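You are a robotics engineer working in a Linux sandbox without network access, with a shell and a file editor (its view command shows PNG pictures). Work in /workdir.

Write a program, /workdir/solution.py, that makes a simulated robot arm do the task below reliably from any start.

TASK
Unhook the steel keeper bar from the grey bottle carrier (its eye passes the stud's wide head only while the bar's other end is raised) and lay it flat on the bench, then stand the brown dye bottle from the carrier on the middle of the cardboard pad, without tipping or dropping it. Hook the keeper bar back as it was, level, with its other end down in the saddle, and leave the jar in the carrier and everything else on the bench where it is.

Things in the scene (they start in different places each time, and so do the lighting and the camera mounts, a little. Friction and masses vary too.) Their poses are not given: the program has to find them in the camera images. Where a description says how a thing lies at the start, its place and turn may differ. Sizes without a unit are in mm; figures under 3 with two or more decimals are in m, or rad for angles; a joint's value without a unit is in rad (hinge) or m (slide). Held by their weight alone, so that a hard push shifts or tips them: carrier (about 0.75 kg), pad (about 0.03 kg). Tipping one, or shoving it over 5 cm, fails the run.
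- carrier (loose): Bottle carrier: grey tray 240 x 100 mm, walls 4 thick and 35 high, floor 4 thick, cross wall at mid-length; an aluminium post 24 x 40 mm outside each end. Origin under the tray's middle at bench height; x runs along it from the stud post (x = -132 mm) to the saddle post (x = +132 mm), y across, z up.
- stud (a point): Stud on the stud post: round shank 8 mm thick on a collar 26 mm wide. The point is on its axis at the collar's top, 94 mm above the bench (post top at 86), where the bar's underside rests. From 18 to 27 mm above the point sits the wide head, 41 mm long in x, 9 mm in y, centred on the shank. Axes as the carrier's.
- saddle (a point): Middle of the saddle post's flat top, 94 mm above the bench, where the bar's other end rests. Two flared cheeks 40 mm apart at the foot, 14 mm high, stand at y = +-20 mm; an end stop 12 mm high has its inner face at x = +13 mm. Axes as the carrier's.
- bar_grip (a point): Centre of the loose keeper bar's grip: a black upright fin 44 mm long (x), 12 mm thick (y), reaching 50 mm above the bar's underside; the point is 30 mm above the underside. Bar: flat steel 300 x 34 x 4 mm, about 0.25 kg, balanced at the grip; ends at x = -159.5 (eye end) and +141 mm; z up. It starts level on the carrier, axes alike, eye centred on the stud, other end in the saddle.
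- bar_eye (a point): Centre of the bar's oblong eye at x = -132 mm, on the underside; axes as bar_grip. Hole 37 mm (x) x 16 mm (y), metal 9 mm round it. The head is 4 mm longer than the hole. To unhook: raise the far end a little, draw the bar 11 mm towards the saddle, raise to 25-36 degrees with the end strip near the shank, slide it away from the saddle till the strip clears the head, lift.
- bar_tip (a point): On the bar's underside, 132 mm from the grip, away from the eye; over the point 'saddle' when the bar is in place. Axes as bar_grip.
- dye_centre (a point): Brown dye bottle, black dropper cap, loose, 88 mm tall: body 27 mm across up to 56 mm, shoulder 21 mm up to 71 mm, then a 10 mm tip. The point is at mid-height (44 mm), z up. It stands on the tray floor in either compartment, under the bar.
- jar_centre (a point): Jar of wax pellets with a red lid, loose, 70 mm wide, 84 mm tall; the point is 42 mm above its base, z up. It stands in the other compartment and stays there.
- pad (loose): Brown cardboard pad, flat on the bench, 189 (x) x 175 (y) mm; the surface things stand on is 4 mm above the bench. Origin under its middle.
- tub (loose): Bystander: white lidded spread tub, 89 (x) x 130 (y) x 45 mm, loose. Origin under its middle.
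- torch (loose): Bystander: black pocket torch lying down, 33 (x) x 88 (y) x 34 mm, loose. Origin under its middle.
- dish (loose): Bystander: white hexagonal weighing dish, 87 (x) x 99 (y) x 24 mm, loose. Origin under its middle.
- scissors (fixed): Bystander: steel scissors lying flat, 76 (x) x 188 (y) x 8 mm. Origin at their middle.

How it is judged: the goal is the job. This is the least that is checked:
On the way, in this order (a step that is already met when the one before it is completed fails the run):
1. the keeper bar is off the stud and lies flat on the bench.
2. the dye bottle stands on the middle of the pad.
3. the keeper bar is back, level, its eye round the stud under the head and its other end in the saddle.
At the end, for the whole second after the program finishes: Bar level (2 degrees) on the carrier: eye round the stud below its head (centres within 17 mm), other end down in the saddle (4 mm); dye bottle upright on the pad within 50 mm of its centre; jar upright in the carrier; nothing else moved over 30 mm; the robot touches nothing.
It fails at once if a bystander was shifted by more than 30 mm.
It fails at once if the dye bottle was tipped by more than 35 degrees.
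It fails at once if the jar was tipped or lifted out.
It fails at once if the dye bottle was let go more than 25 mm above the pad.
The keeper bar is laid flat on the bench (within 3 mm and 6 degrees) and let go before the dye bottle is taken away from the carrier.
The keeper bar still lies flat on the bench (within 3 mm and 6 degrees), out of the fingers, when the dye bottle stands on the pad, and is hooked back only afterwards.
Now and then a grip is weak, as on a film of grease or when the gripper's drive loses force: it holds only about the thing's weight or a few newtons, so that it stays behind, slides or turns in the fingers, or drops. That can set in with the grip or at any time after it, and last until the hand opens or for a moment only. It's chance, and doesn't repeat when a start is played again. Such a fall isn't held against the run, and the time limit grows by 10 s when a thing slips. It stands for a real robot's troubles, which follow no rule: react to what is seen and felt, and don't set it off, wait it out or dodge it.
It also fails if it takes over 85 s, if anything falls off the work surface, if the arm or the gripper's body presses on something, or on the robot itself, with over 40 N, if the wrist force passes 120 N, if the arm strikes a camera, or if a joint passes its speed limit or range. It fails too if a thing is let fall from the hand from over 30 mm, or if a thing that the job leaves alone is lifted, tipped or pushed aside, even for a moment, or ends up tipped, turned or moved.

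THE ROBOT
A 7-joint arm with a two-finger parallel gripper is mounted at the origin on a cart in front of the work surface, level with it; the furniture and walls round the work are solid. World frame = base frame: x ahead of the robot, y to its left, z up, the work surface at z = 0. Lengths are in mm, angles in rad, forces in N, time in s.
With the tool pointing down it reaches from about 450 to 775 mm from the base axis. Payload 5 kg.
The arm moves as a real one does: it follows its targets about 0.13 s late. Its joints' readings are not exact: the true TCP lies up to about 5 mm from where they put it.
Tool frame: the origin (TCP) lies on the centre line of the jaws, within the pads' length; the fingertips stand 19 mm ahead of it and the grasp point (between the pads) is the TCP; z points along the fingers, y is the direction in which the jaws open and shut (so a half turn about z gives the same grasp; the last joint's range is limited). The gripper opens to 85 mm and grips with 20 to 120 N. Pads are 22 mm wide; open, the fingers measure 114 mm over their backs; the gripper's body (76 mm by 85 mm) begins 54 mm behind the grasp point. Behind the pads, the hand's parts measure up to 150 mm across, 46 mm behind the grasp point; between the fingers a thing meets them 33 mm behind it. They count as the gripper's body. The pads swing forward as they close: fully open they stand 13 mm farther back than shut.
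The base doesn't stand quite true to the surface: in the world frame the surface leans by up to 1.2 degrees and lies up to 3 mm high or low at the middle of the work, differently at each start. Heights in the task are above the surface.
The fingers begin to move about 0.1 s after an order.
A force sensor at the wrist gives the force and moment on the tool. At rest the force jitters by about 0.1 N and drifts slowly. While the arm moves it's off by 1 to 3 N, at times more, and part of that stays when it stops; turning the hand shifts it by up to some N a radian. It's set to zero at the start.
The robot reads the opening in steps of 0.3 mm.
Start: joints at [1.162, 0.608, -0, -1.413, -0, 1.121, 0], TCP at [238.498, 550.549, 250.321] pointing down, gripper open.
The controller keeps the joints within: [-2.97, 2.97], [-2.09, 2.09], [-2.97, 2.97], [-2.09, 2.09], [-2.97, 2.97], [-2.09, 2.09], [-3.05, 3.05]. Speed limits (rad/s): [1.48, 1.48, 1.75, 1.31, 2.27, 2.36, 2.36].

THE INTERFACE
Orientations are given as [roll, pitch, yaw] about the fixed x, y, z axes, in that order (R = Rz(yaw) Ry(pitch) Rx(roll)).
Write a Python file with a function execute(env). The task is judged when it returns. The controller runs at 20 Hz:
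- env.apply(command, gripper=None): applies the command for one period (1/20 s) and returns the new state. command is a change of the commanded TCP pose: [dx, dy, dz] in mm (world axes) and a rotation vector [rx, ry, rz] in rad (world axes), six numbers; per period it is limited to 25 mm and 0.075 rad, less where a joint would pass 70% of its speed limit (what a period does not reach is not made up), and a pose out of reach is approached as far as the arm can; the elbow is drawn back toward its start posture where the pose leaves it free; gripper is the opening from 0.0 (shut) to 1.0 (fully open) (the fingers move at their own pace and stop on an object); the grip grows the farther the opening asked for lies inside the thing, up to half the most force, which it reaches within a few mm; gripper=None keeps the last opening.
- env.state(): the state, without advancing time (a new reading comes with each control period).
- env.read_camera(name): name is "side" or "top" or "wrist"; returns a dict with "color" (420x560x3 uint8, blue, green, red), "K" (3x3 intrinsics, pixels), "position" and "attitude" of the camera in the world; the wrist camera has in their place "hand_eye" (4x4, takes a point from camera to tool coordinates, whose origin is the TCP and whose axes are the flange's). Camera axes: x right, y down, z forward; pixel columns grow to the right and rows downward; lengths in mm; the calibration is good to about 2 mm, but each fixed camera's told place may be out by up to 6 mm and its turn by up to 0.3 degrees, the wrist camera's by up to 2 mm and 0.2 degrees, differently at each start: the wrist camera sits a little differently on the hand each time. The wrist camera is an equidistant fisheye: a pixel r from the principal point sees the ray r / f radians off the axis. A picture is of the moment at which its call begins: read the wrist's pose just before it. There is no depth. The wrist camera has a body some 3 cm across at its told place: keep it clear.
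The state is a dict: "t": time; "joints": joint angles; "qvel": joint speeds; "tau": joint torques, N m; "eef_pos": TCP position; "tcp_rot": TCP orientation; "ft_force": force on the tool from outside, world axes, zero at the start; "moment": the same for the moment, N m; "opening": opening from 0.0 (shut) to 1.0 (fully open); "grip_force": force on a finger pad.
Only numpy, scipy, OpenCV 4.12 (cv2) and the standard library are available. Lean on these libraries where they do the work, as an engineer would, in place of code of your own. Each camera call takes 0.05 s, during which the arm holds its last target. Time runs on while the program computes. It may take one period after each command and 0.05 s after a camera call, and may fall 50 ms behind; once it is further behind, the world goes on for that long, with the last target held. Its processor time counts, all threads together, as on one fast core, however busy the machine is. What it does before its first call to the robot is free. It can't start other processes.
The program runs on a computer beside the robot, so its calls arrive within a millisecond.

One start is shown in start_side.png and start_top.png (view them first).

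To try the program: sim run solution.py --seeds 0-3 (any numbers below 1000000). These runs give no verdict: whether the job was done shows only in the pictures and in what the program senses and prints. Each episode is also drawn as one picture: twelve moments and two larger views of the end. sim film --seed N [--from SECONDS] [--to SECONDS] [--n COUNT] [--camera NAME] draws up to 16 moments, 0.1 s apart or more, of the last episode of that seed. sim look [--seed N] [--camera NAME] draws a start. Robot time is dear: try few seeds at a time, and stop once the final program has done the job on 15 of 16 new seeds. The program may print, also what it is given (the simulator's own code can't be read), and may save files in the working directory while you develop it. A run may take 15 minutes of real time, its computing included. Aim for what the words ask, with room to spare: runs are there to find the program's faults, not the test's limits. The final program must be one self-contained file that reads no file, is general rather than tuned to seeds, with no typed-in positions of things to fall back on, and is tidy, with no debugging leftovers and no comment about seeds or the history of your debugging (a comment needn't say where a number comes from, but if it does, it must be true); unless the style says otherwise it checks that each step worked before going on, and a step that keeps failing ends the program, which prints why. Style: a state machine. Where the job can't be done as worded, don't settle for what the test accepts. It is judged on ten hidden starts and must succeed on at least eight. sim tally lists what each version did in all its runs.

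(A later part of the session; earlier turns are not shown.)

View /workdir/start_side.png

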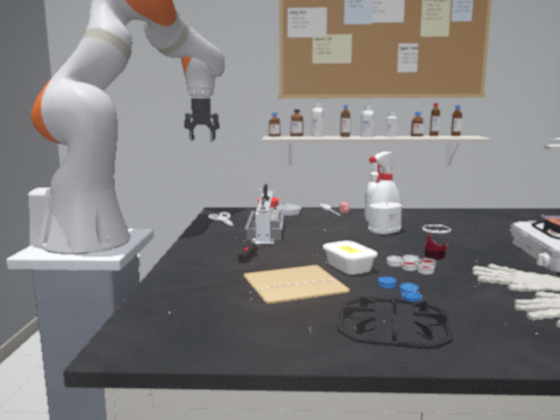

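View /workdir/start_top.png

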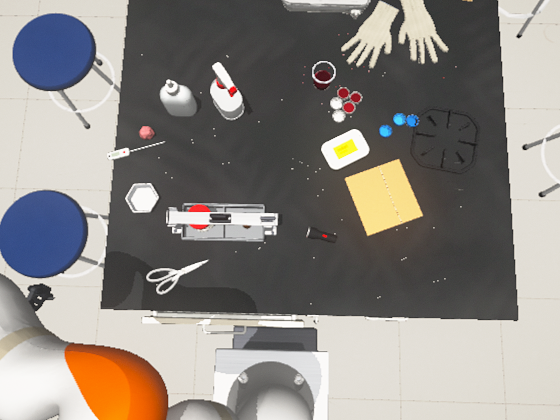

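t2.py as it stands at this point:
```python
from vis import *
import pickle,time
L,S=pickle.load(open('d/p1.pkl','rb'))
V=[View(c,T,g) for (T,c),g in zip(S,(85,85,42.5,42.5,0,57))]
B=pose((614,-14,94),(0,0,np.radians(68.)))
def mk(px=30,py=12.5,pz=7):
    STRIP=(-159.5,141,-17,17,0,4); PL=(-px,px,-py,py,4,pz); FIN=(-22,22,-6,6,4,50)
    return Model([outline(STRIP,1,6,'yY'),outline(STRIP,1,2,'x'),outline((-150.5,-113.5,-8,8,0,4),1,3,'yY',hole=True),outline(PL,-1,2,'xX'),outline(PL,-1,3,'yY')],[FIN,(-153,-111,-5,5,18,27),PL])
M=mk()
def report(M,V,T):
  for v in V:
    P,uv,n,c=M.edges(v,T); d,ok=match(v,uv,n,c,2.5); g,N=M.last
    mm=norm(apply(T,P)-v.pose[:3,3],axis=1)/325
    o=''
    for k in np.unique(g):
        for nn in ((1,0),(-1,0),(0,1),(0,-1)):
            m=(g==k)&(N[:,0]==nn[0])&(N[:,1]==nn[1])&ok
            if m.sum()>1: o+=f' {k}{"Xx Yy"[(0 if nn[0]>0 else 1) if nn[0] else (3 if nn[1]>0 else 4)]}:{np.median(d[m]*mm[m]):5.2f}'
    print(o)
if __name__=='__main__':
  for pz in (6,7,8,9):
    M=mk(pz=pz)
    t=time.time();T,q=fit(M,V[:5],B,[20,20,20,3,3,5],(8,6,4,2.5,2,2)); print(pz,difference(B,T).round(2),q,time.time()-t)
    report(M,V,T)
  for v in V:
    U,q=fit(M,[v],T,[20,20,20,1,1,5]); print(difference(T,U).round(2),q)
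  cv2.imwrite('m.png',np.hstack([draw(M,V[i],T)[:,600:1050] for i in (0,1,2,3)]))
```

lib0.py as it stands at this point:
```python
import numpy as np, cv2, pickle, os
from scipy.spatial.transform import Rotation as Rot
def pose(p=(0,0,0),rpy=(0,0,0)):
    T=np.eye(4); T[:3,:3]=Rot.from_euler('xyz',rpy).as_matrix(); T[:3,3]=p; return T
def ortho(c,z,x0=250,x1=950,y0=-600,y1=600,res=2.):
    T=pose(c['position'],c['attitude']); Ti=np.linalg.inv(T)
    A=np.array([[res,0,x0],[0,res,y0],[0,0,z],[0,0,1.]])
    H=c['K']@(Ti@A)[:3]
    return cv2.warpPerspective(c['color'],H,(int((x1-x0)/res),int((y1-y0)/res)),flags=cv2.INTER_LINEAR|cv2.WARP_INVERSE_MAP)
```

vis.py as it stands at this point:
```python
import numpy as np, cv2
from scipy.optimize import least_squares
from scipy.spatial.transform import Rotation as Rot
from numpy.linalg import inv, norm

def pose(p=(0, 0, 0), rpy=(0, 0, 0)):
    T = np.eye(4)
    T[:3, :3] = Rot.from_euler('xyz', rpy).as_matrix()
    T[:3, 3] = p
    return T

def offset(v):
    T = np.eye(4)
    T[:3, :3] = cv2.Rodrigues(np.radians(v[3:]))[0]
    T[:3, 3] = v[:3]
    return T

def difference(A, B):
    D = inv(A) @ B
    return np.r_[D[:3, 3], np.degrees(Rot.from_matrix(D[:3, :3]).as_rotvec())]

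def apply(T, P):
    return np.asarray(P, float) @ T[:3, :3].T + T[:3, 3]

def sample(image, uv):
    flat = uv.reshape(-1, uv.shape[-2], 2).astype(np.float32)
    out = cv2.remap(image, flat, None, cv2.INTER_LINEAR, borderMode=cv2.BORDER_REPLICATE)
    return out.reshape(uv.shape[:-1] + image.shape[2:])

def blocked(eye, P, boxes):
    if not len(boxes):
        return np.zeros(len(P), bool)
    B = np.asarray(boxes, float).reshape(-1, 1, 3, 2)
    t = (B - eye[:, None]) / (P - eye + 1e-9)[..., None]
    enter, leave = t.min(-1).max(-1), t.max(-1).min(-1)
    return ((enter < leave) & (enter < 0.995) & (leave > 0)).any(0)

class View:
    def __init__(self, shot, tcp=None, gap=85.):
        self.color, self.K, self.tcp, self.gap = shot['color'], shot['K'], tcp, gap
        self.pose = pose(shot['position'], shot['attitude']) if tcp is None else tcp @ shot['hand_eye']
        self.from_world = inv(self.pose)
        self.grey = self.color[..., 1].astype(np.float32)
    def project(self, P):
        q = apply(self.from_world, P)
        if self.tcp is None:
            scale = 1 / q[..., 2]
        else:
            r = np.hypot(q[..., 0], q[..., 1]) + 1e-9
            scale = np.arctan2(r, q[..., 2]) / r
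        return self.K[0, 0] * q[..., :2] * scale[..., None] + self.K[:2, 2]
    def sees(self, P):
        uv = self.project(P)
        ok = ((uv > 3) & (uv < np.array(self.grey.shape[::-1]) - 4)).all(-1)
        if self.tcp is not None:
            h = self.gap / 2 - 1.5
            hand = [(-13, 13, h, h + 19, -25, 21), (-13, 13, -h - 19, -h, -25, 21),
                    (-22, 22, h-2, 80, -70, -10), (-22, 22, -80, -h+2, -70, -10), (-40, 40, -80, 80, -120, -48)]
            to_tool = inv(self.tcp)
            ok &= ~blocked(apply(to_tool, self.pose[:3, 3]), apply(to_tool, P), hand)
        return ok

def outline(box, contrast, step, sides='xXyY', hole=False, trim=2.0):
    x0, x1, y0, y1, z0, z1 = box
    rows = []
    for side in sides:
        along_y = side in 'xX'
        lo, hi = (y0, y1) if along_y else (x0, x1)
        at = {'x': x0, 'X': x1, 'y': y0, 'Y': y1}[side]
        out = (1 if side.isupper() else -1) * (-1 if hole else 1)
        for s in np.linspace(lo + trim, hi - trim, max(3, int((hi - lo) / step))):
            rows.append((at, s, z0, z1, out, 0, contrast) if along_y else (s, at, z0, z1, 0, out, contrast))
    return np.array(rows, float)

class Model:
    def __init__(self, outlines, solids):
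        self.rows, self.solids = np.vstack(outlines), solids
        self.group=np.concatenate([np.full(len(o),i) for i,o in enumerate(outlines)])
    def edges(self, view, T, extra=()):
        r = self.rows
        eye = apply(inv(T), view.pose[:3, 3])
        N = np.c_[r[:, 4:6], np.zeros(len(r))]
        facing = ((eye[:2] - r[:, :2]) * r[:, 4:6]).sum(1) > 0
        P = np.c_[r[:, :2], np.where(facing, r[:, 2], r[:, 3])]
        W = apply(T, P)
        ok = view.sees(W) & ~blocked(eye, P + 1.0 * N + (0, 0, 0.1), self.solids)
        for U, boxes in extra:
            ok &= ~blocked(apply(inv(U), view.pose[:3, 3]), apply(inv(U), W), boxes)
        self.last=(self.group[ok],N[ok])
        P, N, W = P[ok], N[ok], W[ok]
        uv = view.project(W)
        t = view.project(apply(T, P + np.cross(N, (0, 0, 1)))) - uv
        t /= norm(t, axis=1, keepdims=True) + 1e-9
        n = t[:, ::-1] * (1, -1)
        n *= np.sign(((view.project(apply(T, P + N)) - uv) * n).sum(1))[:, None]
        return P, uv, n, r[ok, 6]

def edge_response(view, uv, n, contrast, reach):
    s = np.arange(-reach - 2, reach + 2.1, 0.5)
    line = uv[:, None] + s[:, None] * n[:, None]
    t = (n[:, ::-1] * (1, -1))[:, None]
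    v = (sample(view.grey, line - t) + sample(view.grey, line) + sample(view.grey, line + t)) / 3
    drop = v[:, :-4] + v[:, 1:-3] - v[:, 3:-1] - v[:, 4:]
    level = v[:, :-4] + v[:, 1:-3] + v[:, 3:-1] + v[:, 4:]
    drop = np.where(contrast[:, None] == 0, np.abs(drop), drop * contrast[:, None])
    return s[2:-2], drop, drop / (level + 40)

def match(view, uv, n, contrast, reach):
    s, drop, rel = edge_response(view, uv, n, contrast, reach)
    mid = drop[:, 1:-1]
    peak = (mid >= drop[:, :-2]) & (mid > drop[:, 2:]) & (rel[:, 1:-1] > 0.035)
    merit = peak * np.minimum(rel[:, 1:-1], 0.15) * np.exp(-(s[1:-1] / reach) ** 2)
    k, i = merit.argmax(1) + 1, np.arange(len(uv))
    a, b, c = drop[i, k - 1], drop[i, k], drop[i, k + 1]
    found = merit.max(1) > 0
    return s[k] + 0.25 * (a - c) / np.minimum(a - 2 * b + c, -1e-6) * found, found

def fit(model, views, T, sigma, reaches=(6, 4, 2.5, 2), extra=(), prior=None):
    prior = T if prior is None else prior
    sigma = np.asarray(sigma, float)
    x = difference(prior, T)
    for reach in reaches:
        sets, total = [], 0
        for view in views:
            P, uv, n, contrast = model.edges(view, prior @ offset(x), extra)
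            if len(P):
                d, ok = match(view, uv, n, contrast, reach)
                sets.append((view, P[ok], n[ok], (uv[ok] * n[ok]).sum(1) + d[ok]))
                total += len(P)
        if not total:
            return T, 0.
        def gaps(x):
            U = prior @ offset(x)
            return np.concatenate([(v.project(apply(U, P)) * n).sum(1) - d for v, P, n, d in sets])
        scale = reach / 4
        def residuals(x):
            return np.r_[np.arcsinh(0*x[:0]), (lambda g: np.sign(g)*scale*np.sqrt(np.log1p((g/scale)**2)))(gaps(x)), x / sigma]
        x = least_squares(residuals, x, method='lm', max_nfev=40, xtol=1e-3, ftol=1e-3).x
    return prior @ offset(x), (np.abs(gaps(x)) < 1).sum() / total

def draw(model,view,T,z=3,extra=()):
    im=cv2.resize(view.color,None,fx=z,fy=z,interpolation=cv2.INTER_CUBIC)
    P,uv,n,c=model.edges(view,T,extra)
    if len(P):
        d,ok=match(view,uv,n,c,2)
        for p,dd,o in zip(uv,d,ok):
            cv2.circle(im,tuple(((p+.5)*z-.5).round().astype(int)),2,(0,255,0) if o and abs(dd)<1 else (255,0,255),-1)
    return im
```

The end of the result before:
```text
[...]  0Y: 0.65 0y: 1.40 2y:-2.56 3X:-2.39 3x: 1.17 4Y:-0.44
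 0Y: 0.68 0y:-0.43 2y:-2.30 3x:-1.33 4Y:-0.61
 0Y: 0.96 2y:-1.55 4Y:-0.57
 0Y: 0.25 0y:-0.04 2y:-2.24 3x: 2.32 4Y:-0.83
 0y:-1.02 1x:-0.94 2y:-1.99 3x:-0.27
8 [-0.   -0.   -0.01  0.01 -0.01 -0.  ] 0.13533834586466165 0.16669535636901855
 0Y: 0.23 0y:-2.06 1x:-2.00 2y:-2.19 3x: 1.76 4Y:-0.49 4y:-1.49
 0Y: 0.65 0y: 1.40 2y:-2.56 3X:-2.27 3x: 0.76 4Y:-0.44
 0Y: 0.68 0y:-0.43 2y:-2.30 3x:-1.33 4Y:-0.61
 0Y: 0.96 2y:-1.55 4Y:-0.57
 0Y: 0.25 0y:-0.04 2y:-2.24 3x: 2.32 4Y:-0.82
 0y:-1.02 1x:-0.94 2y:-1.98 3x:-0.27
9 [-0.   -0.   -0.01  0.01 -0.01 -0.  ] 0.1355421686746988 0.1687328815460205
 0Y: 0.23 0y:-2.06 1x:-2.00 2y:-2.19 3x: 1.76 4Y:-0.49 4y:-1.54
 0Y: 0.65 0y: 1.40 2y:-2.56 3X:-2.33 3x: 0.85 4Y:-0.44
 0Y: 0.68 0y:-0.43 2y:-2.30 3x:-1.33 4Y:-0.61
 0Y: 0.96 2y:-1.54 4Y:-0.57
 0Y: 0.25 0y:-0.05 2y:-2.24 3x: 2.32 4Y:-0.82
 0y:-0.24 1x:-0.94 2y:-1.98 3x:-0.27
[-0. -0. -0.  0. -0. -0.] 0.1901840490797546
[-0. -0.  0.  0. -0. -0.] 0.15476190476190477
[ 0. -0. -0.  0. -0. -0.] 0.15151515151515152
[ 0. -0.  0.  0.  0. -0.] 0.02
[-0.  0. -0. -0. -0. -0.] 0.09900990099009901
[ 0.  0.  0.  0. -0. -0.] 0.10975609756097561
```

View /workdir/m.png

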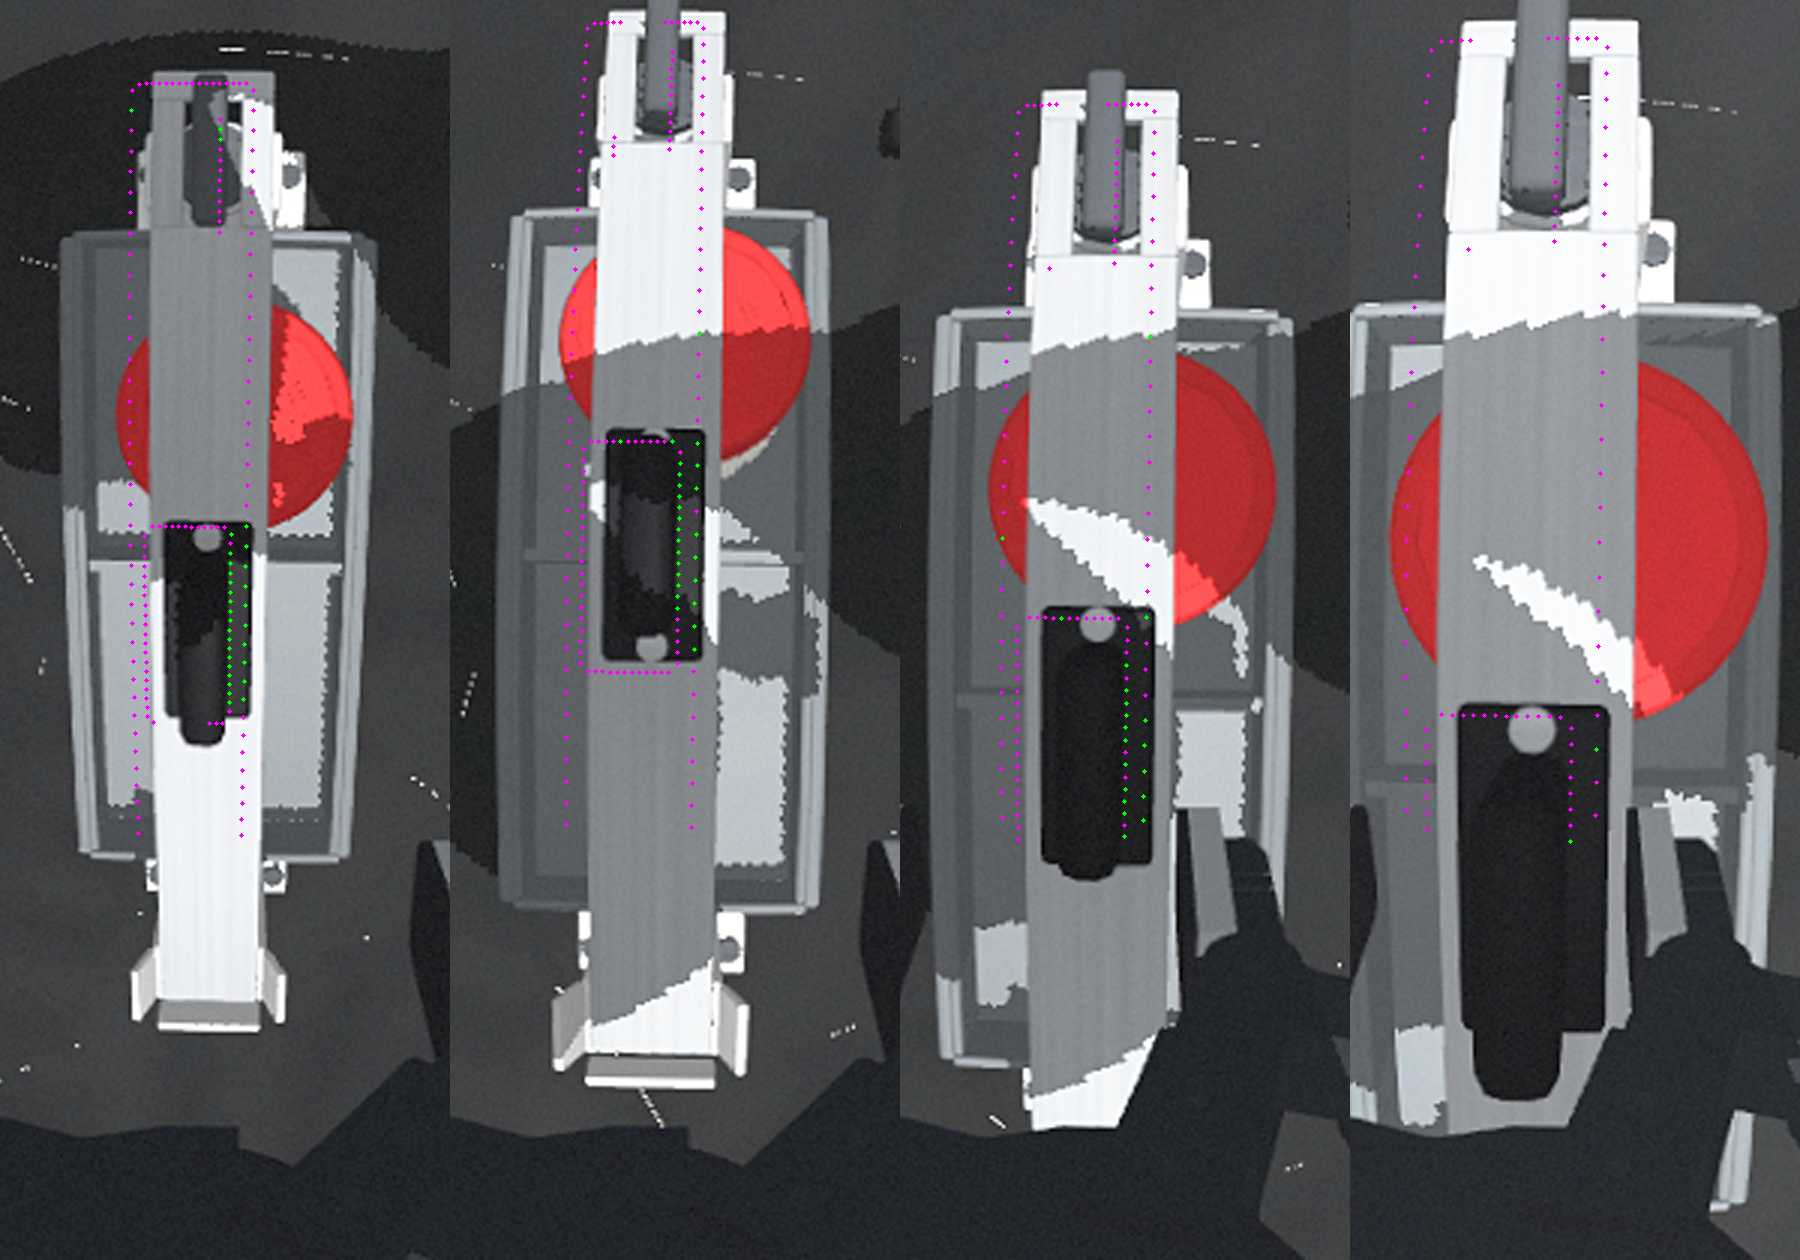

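```bash
cd /workdir; python3 - <<'E'
s=open('vis.py').read()
a=s.index("        scale = reach / 4"); b=s.index("    return prior @ offset(x), (np.abs")
s=s[:a]+'''        gap = gaps(x)
        J = np.column_stack([(gaps(x + 0.01 * e) - gap) / 0.01 for e in np.eye(6)])
        dx = np.zeros(6)
        for _ in range(6):
            w = 1 / np.sqrt(1 + ((gap + J @ dx) / (reach / 4)) ** 2)
            dx = np.linalg.lstsq(np.vstack([J * w[:, None], np.diag(1 / sigma)]), -np.r_[gap * w, x / sigma], rcond=None)[0]
        x = x + dx
'''+s[b:]
s=s.replace("(-40, 40, -80, 80, -120, -48)]","(-39, 39, -80, 80, -120, -74)]")
s=s.replace("def draw(",'''def search(model, view, T, shifts, keep=1, extra=()):
    P, _, n, contrast = model.edges(view, T, extra)
    if not len(P):
        return [T]
    P, n, contrast = P[::2], n[::2], contrast[::2]
    smooth = cv2.GaussianBlur(np.log(view.grey + 10), (0, 0), 1.3)
    slope = np.dstack([cv2.Sobel(smooth, cv2.CV_32F, 1, 0), cv2.Sobel(smooth, cv2.CV_32F, 0, 1)]) / 8
    R = Rot.from_rotvec(shifts[:, 3:], degrees=True).as_matrix()
    W = apply(T, P @ R.transpose(0, 2, 1) + shifts[:, None, :3])
    drop = -(sample(slope, view.project(W)) * n).sum(-1)
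    score = np.clip(np.where(contrast == 0, np.abs(drop), drop * contrast), -0.03, 0.09).mean(1)
    return [T @ offset(shifts[i]) for i in np.argsort(-score)[:keep]]

def grid(*axes):
    return np.stack(np.meshgrid(*axes, indexing='ij'), -1).reshape(-1, len(axes)).astype(float)

def draw(''')
open('vis.py','w').write(s)
s=open('t2.py').read()
s=s.replace("  for pz in","  t=time.time();r=np.arange(-20,21,2.5); B=search(M,V[0],B,grid(r,r,0,0,0,np.arange(-3,3.1,1.5)))[0]; print(time.time()-t)\n  for pz in")
open('t2.py','w').write(s)
E
python3 t2.py
```

View /workdir/m.png

```text
0.09338235855102539
6 [-0.46  1.21  5.57 -0.16 -1.12  0.11] 0.8805590851334181 0.15660452842712402
 0Y:-0.28 0y:-0.11 1x: 0.11 2Y:-0.35 2y:-0.06 3X:-0.08 3x:-0.19 4Y: 0.30 4y: 0.54
 0Y:-0.06 0y:-0.28 2Y:-0.23 2y:-0.37 3X:-0.05 3x: 0.11 4Y: 0.47 4y: 0.38
 0Y:-0.13 0y:-0.19 1x:-0.01 2Y:-0.32 2y:-0.12 3X:-0.10 3x: 0.17 4Y: 0.40 4y: 0.56
 0Y:-0.04 0y:-0.27 1x: 0.02 2Y:-0.52 2y:-0.26 3X: 0.01 3x:-0.12 4Y: 0.47 4y: 0.50
 0Y:-0.30 0y: 0.00 1x:-0.10 2Y:-0.38 2y:-0.10 3x:-0.10 4Y: 0.26 4y: 0.58
 0Y:-1.04 0y: 0.35 1x: 0.41 2y: 0.40 3X: 0.78 3x:-0.43 4Y:-0.49
7 [-0.44  1.18  4.8  -0.16 -0.83  0.09] 0.881979695431472 0.1443159580230713
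 0Y:-0.25 0y:-0.09 1x: 0.11 2Y:-0.35 2y:-0.06 3X:-0.15 3x:-0.27 4Y: 0.33 4y: 0.50
 0Y:-0.06 0y:-0.23 2Y:-0.24 2y:-0.37 3X:-0.08 3x: 0.07 4Y: 0.49 4y: 0.34
 0Y:-0.11 0y:-0.13 1x:-0.01 2Y:-0.32 2y:-0.12 3X:-0.17 3x: 0.20 4Y: 0.41 4y: 0.50
 0Y:-0.03 0y:-0.23 1x: 0.02 2Y:-0.54 2y:-0.28 3X:-0.07 3x:-0.16 4Y: 0.50 4y: 0.43
 0Y:-0.25 0y: 0.03 1x:-0.10 2Y:-0.40 2y:-0.11 3x:-0.11 4Y: 0.28 4y: 0.52
 0Y:-1.16 0y: 0.42 1x: 0.44 2y: 0.43 3X: 0.69 3x:-0.67 4Y:-0.66
8 [-0.43  1.13  4.15 -0.19 -0.58  0.07] 0.8824273072060683 0.14725041389465332
 0Y:-0.25 0y:-0.07 1x: 0.12 2Y:-0.36 2y:-0.05 3X:-0.27 3x:-0.35 4Y: 0.36 4y: 0.44
 0Y:-0.01 0y:-0.22 2Y:-0.25 2y:-0.36 3X:-0.13 3x: 0.04 4Y: 0.52 4y: 0.26
 0Y:-0.07 0y:-0.10 1x:-0.01 2Y:-0.33 2y:-0.12 3X:-0.27 3x: 0.21 4Y: 0.44 4y: 0.43
 0Y:-0.00 0y:-0.19 1x: 0.02 2Y:-0.54 2y:-0.28 3X:-0.19 3x:-0.20 4Y: 0.54 4y: 0.34
 0Y:-0.22 0y: 0.04 1x:-0.09 2Y:-0.41 2y:-0.10 3x:-0.14 4Y: 0.31 4y: 0.44
 0Y:-1.25 0y: 0.49 1x: 0.45 2y: 0.47 3X: 0.52 3x:-0.90 4Y:-0.75
9 [-0.41  1.1   4.02 -0.75 -0.51  0.06] 0.8874841972187105 0.15103459358215332
 0Y:-0.25 0y:-0.05 1x: 0.16 2Y:-0.35 2y:-0.12 3X:-0.60 3x:-0.34 4Y: 0.30 4y: 0.42
 0Y:-0.02 0y:-0.21 1x:-0.35 2Y:-0.23 2y:-0.36 3X:-0.25 3x:-0.06 4Y: 0.46 4y: 0.22
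 0Y:-0.09 0y:-0.10 1x:-0.03 2Y:-0.30 2y:-0.10 3X:-0.51 3x: 0.24 4Y: 0.39 4y: 0.39
 0Y:-0.00 0y:-0.19 1x: 0.03 2Y:-0.51 2y:-0.24 3X:-0.55 3x:-0.19 4Y: 0.44 4y: 0.27
 0Y:-0.23 0y: 0.05 1x:-0.05 2Y:-0.39 2y:-0.09 3x:-0.12 4Y: 0.23 4y: 0.40
 0Y:-1.28 0y: 0.47 1x: 0.47 2y: 0.50 3X: 0.02 3x:-0.94 4Y:-0.81
[ 0.15 -0.12 -0.37 -0.    0.54 -0.02] 0.8686868686868687
[-0.08  0.07 -0.45 -0.09 -0.08 -0.02] 0.8492462311557789
[-0.28  0.07  0.15 -0.06 -0.25  0.05] 0.9182389937106918
[ 0.11  0.05  0.2   0.4  -0.02 -0.04] 0.8828125
[ 0.1  -0.09  0.45 -0.16 -0.14  0.03] 0.925
[-0.42 -0.88  0.53  0.11 -0.26 -0.13] 0.8793103448275862
```

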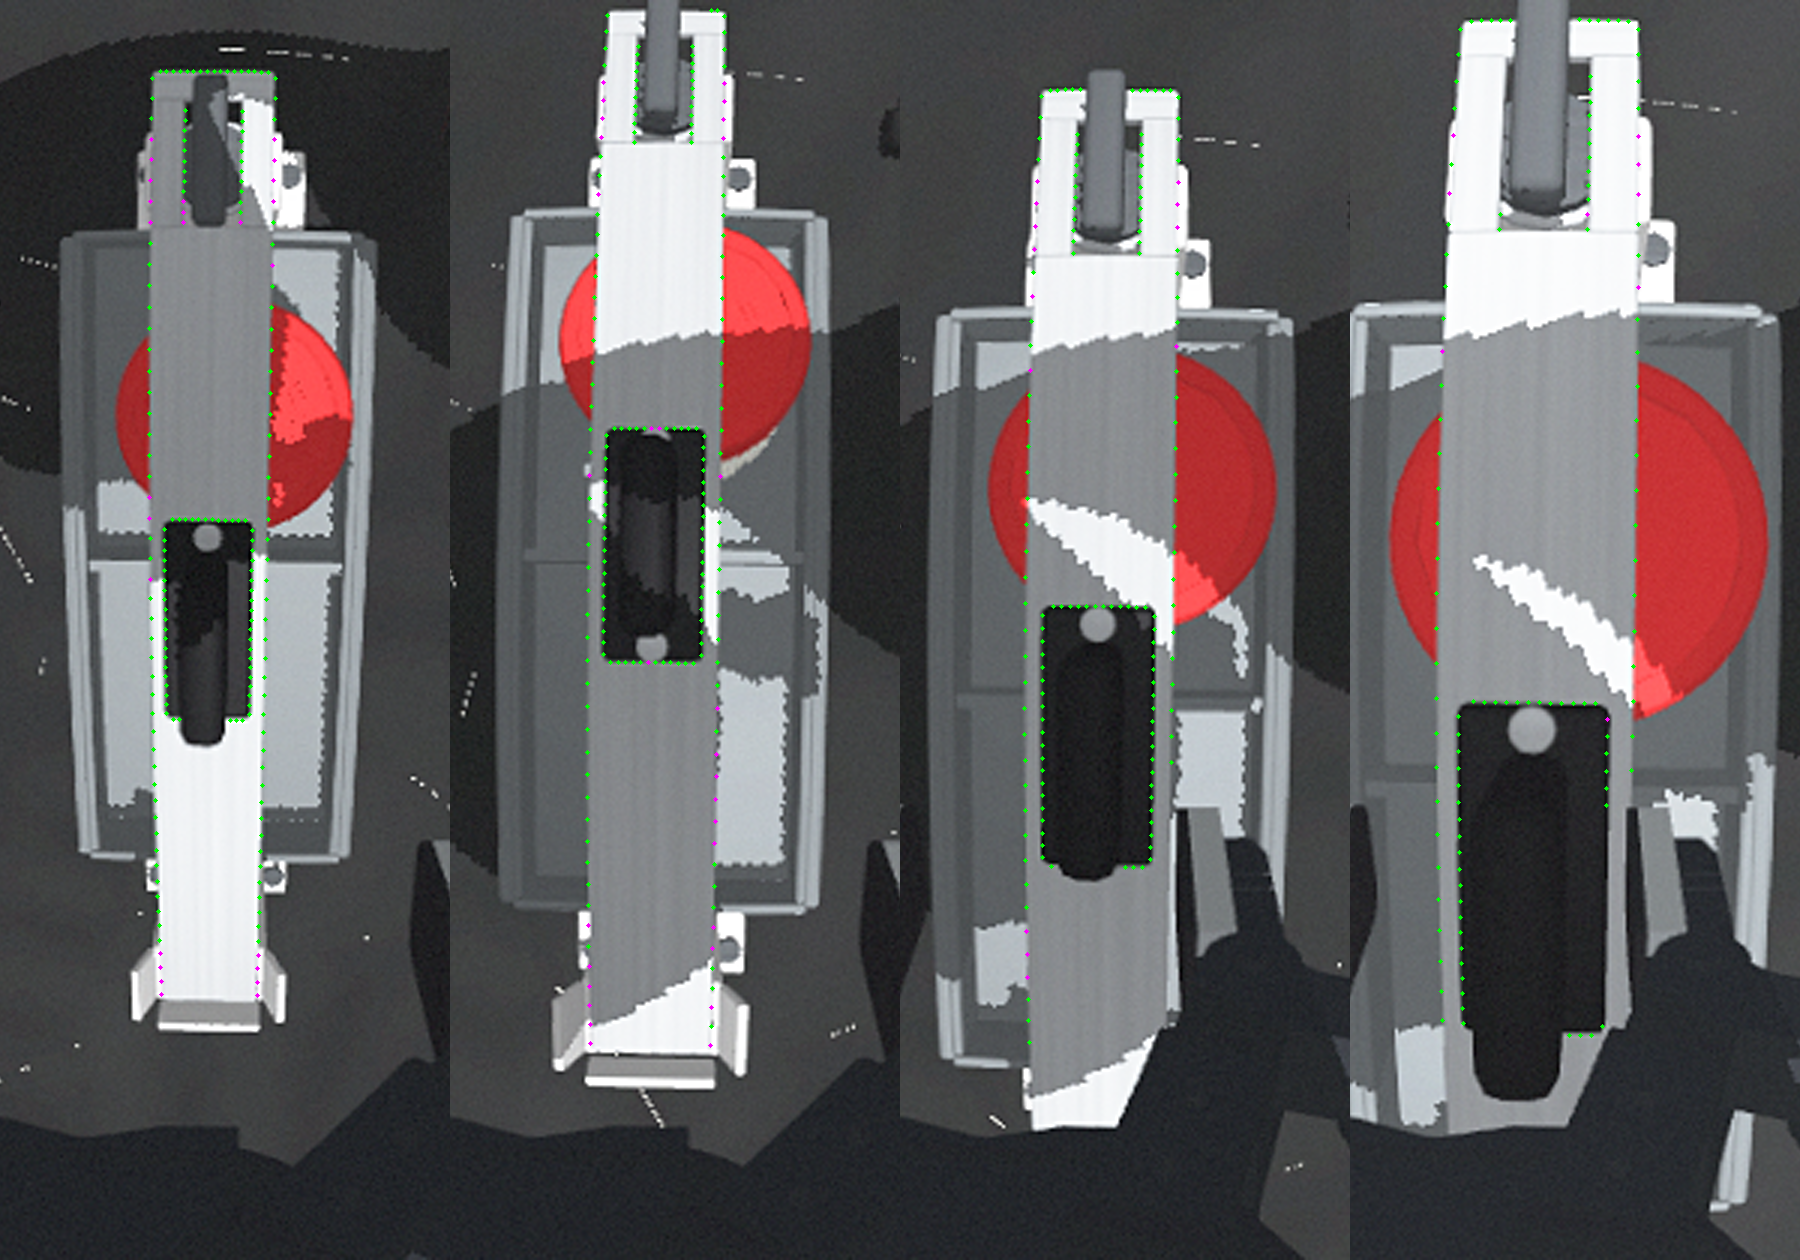

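```bash
cd /workdir; cat > t3.py <<'E'
from t2 import *
r=np.arange(-20,21,2.5); B=search(M,V[0],B,grid(r,r,0,0,0,np.arange(-3,3.1,1.5)))[0]
for pz in (6,7,8,9):
    M=mk(py=13,pz=pz); T,q=fit(M,V[:5],B,[20,20,20,1,3,5],(8,6,4,2.5,2,2)); print(pz,difference(B,T).round(2),q,T[:3,3],Rot.from_matrix(T[:3,:3]).as_euler('xyz',degrees=True)); report(M,V,T)
M=mk(py=13,pz=7); T,q=fit(M,V[:5],B,[20,20,20,1,3,5],(8,6,4,2.5,2,2))
C=T@pose((0,0,-94))
BS=[(-160,141,-17,17,0,4),(-22,22,-6,6,4,50)]
K=Model([outline((-120,120,-50,50,35,35),1,4),outline((-152.5,-111.5,-4.5,4.5,112,121),0,2),outline((-144,-120,-20,20,86,86),1,2),outline((145,149,-17,17,106,106),1,2,'X')],[])
report(K,V,C)
ims=[]
for i,z in ((0,35),(1,35),(0,4),(1,4)):
    v=V[i]
    X,Y=np.meshgrid(np.arange(-180,180,.2),np.arange(-60,60,.2)); P=apply(C,np.stack([X,Y,0*X+z],-1))
    im=sample(v.color,v.project(P))
    for x in (-144,-120,0,120,144): cv2.line(im,((x+180)*5,0),((x+180)*5,600),(0,255,0))
    for y in (-50,-20,20,50): cv2.line(im,(0,(y+60)*5),(1800,(y+60)*5),(0,255,0))
    ims.append(im)
cv2.imwrite('m.png',np.vstack(ims[:3]))
E
python3 t3.py
```

View /workdir/m.png

```text
6 [-0.37  1.15  4.63  0.13 -0.72  0.07] 0.889030612244898 [607.21963961 -14.35390548  98.63247461] [ 0.13436286 -0.72433434 68.06455922]
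 0Y:-0.23 0y:-0.07 1x: 0.16 2Y:-0.40 2y:-0.04 3X: 0.23 3x:-0.24 4Y:-0.11 4y: 0.04
 0Y:-0.03 0y:-0.24 2Y:-0.30 2y:-0.34 3X:-0.07 3x: 0.34 4Y: 0.06 4y:-0.11
 0Y:-0.11 0y:-0.14 1x:-0.01 2Y:-0.65 2y:-0.10 3X: 0.07 3x: 0.21 4Y:-0.00 4y: 0.08
 0Y:-0.05 0y:-0.22 1x:-0.01 2Y:-0.57 2y:-0.25 3X: 0.38 3x:-0.10 4Y: 0.05 4y: 0.05
 0Y:-0.24 0y: 0.04 1x:-0.11 2Y:-0.43 2y:-0.08 3x:-0.06 4Y:-0.16 4y: 0.08
 0Y:-1.16 0y: 0.45 1x: 0.51 2y: 0.42 3X: 1.38 3x:-0.68 4Y:-1.13
7 [-0.35  1.12  3.92 -0.2  -0.45  0.06] 0.8880503144654088 [607.25704637 -14.35326315  97.91853588] [-0.20392734 -0.44601497 68.06358531]
 0Y:-0.23 0y:-0.05 1x: 0.17 2Y:-0.37 2y:-0.04 3X: 0.13 3x:-0.32 4Y:-0.11 4y: 0.02
 0Y: 0.01 0y:-0.20 2Y:-0.27 2y:-0.35 3X:-0.13 3x: 0.32 4Y: 0.06 4y:-0.14
 0Y:-0.07 0y:-0.09 1x:-0.01 2Y:-0.35 2y:-0.11 3X: 0.01 3x: 0.23 4Y:-0.01 4y: 0.05
 0Y: 0.00 0y:-0.16 1x: 0.02 2Y:-0.55 2y:-0.27 3X: 0.30 3x:-0.15 4Y: 0.04 4y: 0.01
 0Y:-0.22 0y: 0.05 1x:-0.08 2Y:-0.42 2y:-0.09 3x:-0.08 4Y:-0.18 4y: 0.04
 0Y:-1.28 0y: 0.50 1x: 0.53 2y: 0.47 3X: 1.29 3x:-0.94 4Y:-1.27
8 [-0.35  1.09  3.28 -0.44 -0.21  0.05] 0.8853904282115869 [607.28426415 -14.36404478  97.27977684] [-0.44154378 -0.20485527 68.05541442]
 0Y:-0.20 0y:-0.03 1x: 0.19 2Y:-0.36 2y:-0.11 3X: 0.01 3x:-0.40 4Y:-0.12 4y: 0.00
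 0Y: 0.03 0y:-0.15 2Y:-0.26 2y:-0.34 3X:-0.18 3x: 0.29 4Y: 0.05 4y:-0.17
 0Y:-0.06 0y:-0.02 1x:-0.02 2Y:-0.33 2y:-0.10 3X:-0.09 3x: 0.23 4Y:-0.01 4y: 0.01
 0Y: 0.03 0y:-0.11 1x:-0.00 2Y:-0.54 2y:-0.27 3X: 0.19 3x:-0.21 4Y: 0.03 4y:-0.03
 0Y:-0.19 0y: 0.07 1x:-0.04 2Y:-0.41 2y:-0.09 3x:-0.12 4Y:-0.20 4y: 0.01
 0Y:-1.39 0y: 0.52 1x: 0.54 2y: 0.51 3X: 1.13 3x:-1.10 4Y:-1.41
9 [-0.36  1.06  2.63 -0.61  0.03  0.05] 0.8872180451127819 [607.30887482 -14.38413803  96.63347127] [-6.09233179e-01  3.17321511e-02  6.80453456e+01]
 0Y:-0.18 0y:-0.01 1x: 0.20 2Y:-0.37 2y:-0.11 3X:-0.10 3x:-0.50 4Y:-0.12 4y:-0.02
 0Y: 0.06 0y:-0.09 1x:-0.38 2Y:-0.26 2y:-0.35 3X:-0.23 3x: 0.23 4Y: 0.05 4y:-0.20
 0Y:-0.05 0y: 0.02 1x:-0.03 2Y:-0.33 2y:-0.09 3X:-0.18 3x: 0.22 4Y:-0.02 4y:-0.03
 0Y: 0.04 0y:-0.03 1x: 0.01 2Y:-0.54 2y:-0.26 3X: 0.07 3x:-0.25 4Y: 0.02 4y:-0.09
 0Y:-0.17 0y: 0.12 1x:-0.05 2Y:-0.41 2y:-0.07 3x:-0.17 4Y:-0.20 4y:-0.02
 0Y:-1.49 0y: 0.59 1x: 0.54 2y: 0.55 3X: 0.97 3x:-1.26 4Y:-1.54
 0X: 0.76 0x:-0.18 0Y:-0.75 0y:-1.45 1X:-0.70 1x:-0.46 1Y:-0.03 1y: 0.13 2X: 1.42 2x: 1.82 2Y:-0.35 2y: 1.01 3X: 0.60
 0X: 0.23 0x:-0.86 0Y:-0.53 0y:-1.71 1X: 0.63 1Y: 0.20 1y:-0.68 2X:-0.21 2x:-0.19 2Y:-0.07 2y:-0.37
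 0x:-0.74 0Y:-0.69 0y:-1.43 1X:-0.16 1x:-0.47 1Y: 0.06 1y:-0.37 2X: 0.25 2x:-0.42 2Y:-0.06 2y:-0.34
 0x:-0.53 0Y:-0.08 0y:-1.57 1X: 0.44 1Y:-0.03 1y:-0.13 2X:-0.07 2x:-0.49 2Y: 0.06 2y:-0.42
 0x:-0.37 0Y:-0.89 0y:-1.44 1X:-1.34 1x:-0.42 1Y: 0.04 1y:-0.30 2X:-0.53 2x: 0.60 2Y:-0.09 2y: 0.08
 0x:-0.28 0Y:-1.38 0y:-0.79 1X:-0.79 1x: 0.56 1Y:-1.34 1y: 0.22 2X: 0.53 2Y:-0.83 2y: 1.65
```

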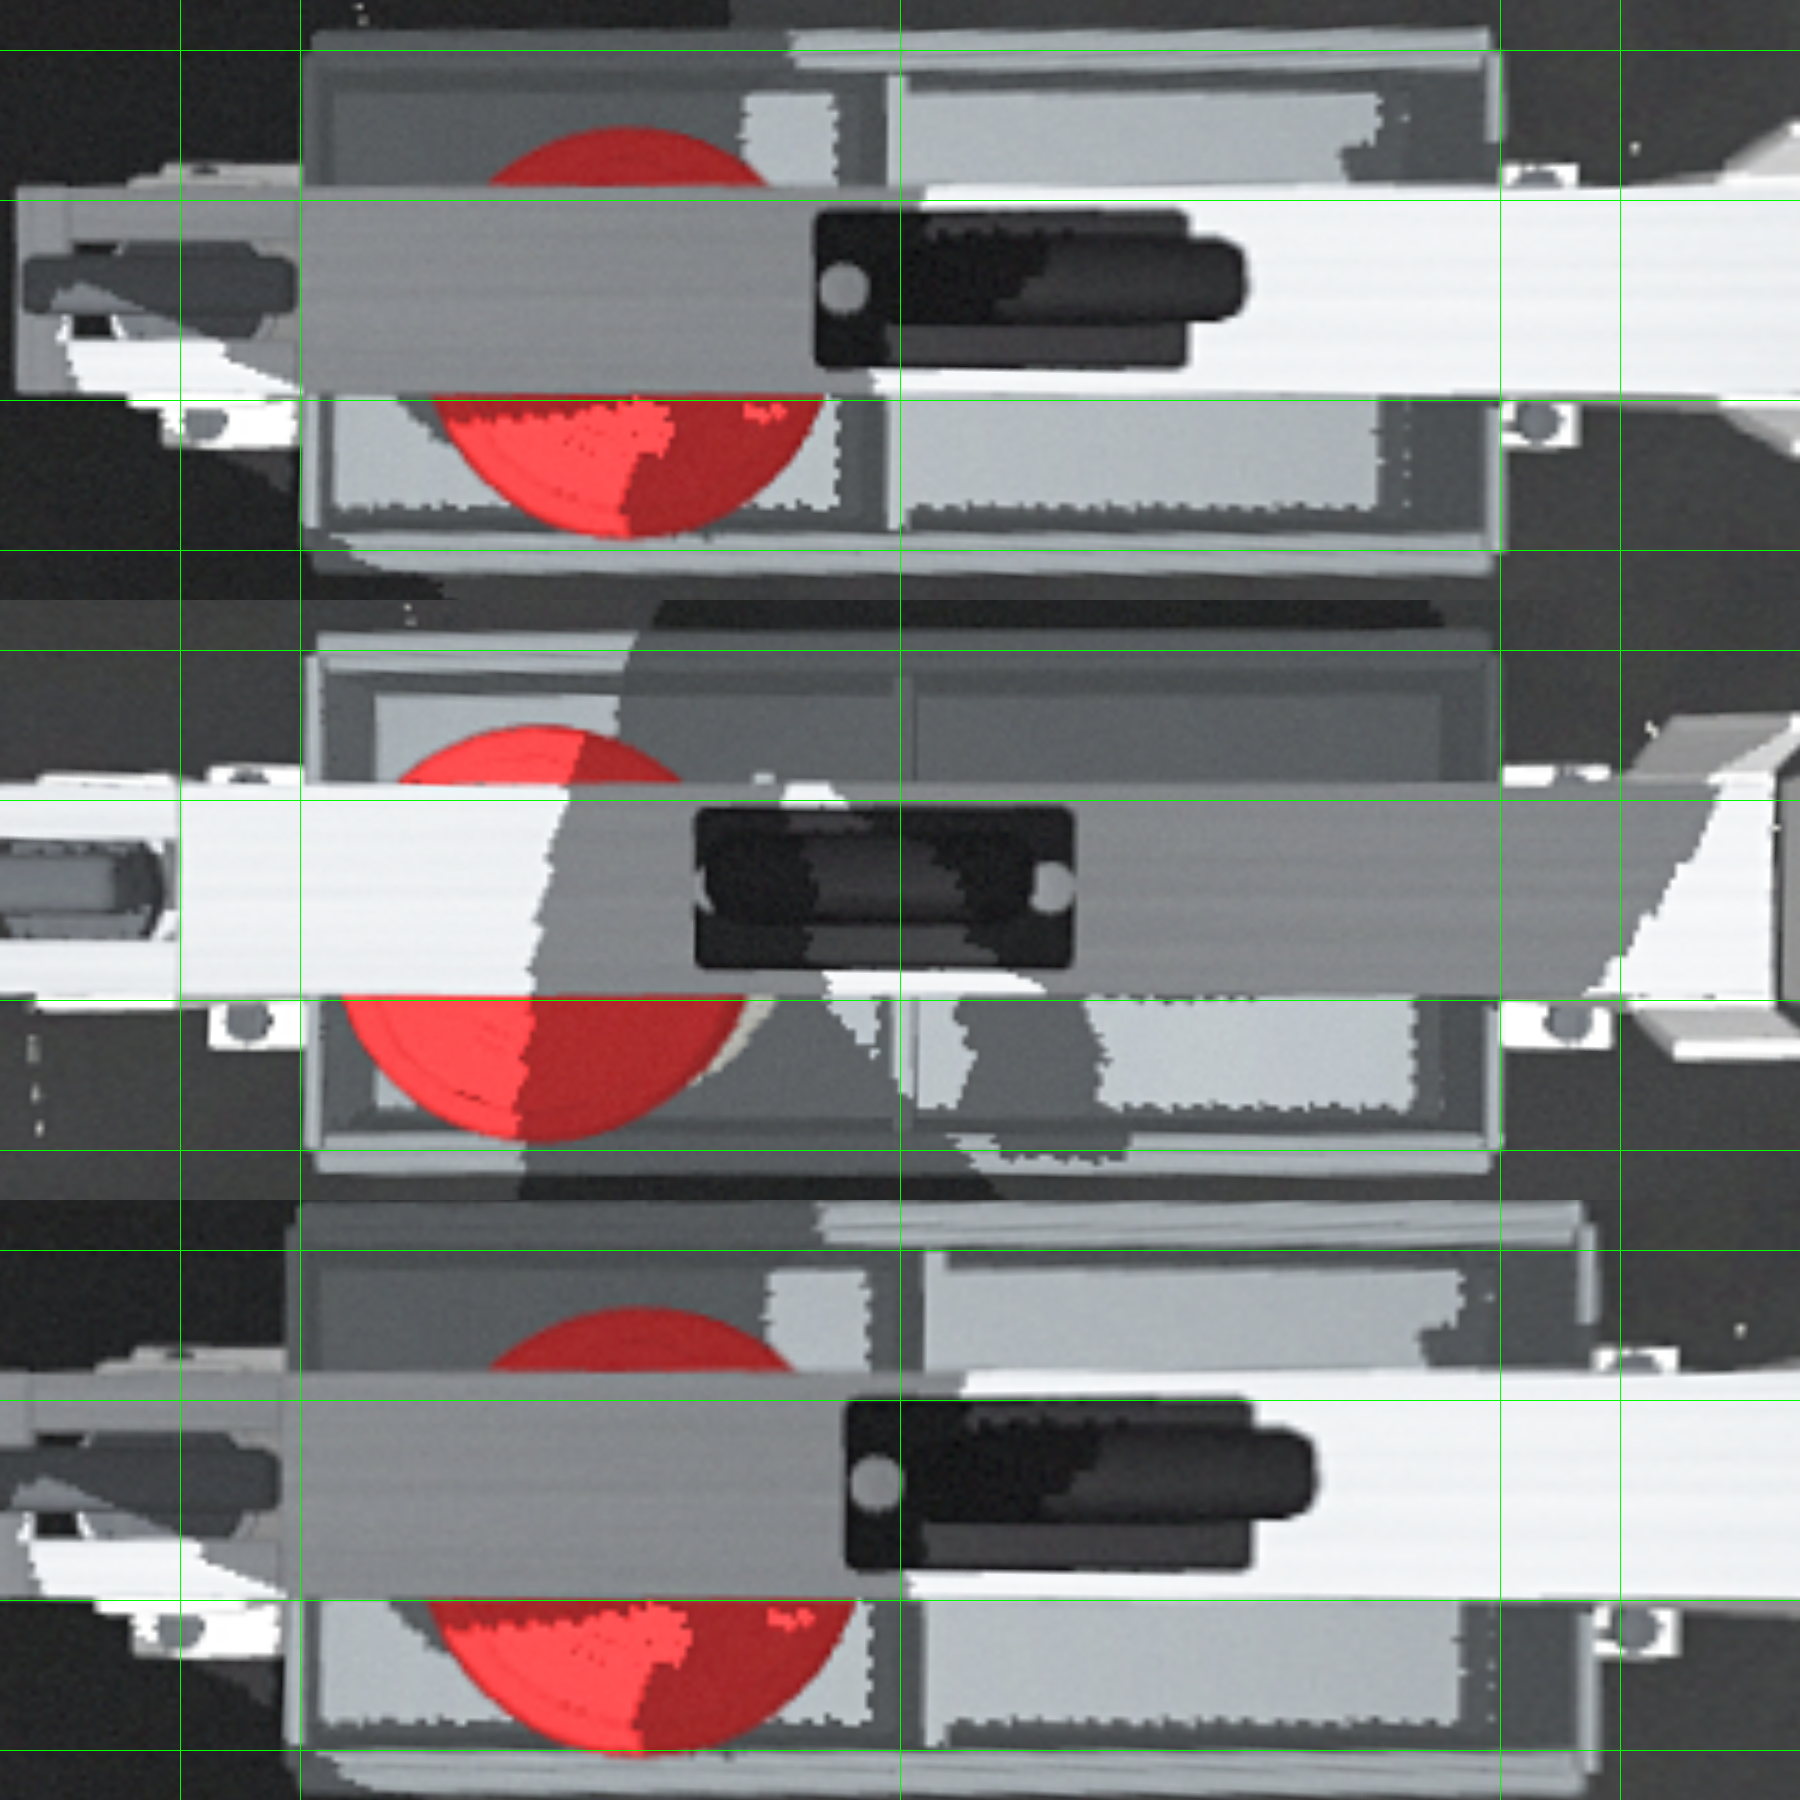

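```bash
cd /workdir; cat > probe.py <<'E'
import pickle, os
def execute(env):
    out={'s':env.state(),'top':env.read_camera('top')}
    k=len([f for f in os.listdir('/workdir/d') if f.startswith('p0_')])
    pickle.dump(out,open(f'/workdir/d/p0_{k}_{os.urandom(3).hex()}.pkl','wb'))
E
sim run probe.py --seeds 1-23 | tail -3; ls d | wc -l
python3 -c "
from lib0 import *
import glob
fs=sorted(glob.glob('d/p0_*'))
ims=[np.clip(ortho(pickle.load(open(f,'rb'))['top'],0,res=2.5)*2.2,0,255).astype(np.uint8) for f in fs[:12]]
cv2.imwrite('m.png',np.vstack([np.hstack(ims[:6]),np.hstack(ims[6:])]))
"
```

View /workdir/m.png

```text
seed 23: ran (1.35 s)
  peaks (forces smoothed over 0.04 s; joint_speed as a share of its limit): {'wrist_N': 0.03, 'joint_speed': 0.0}
23 run
25
```

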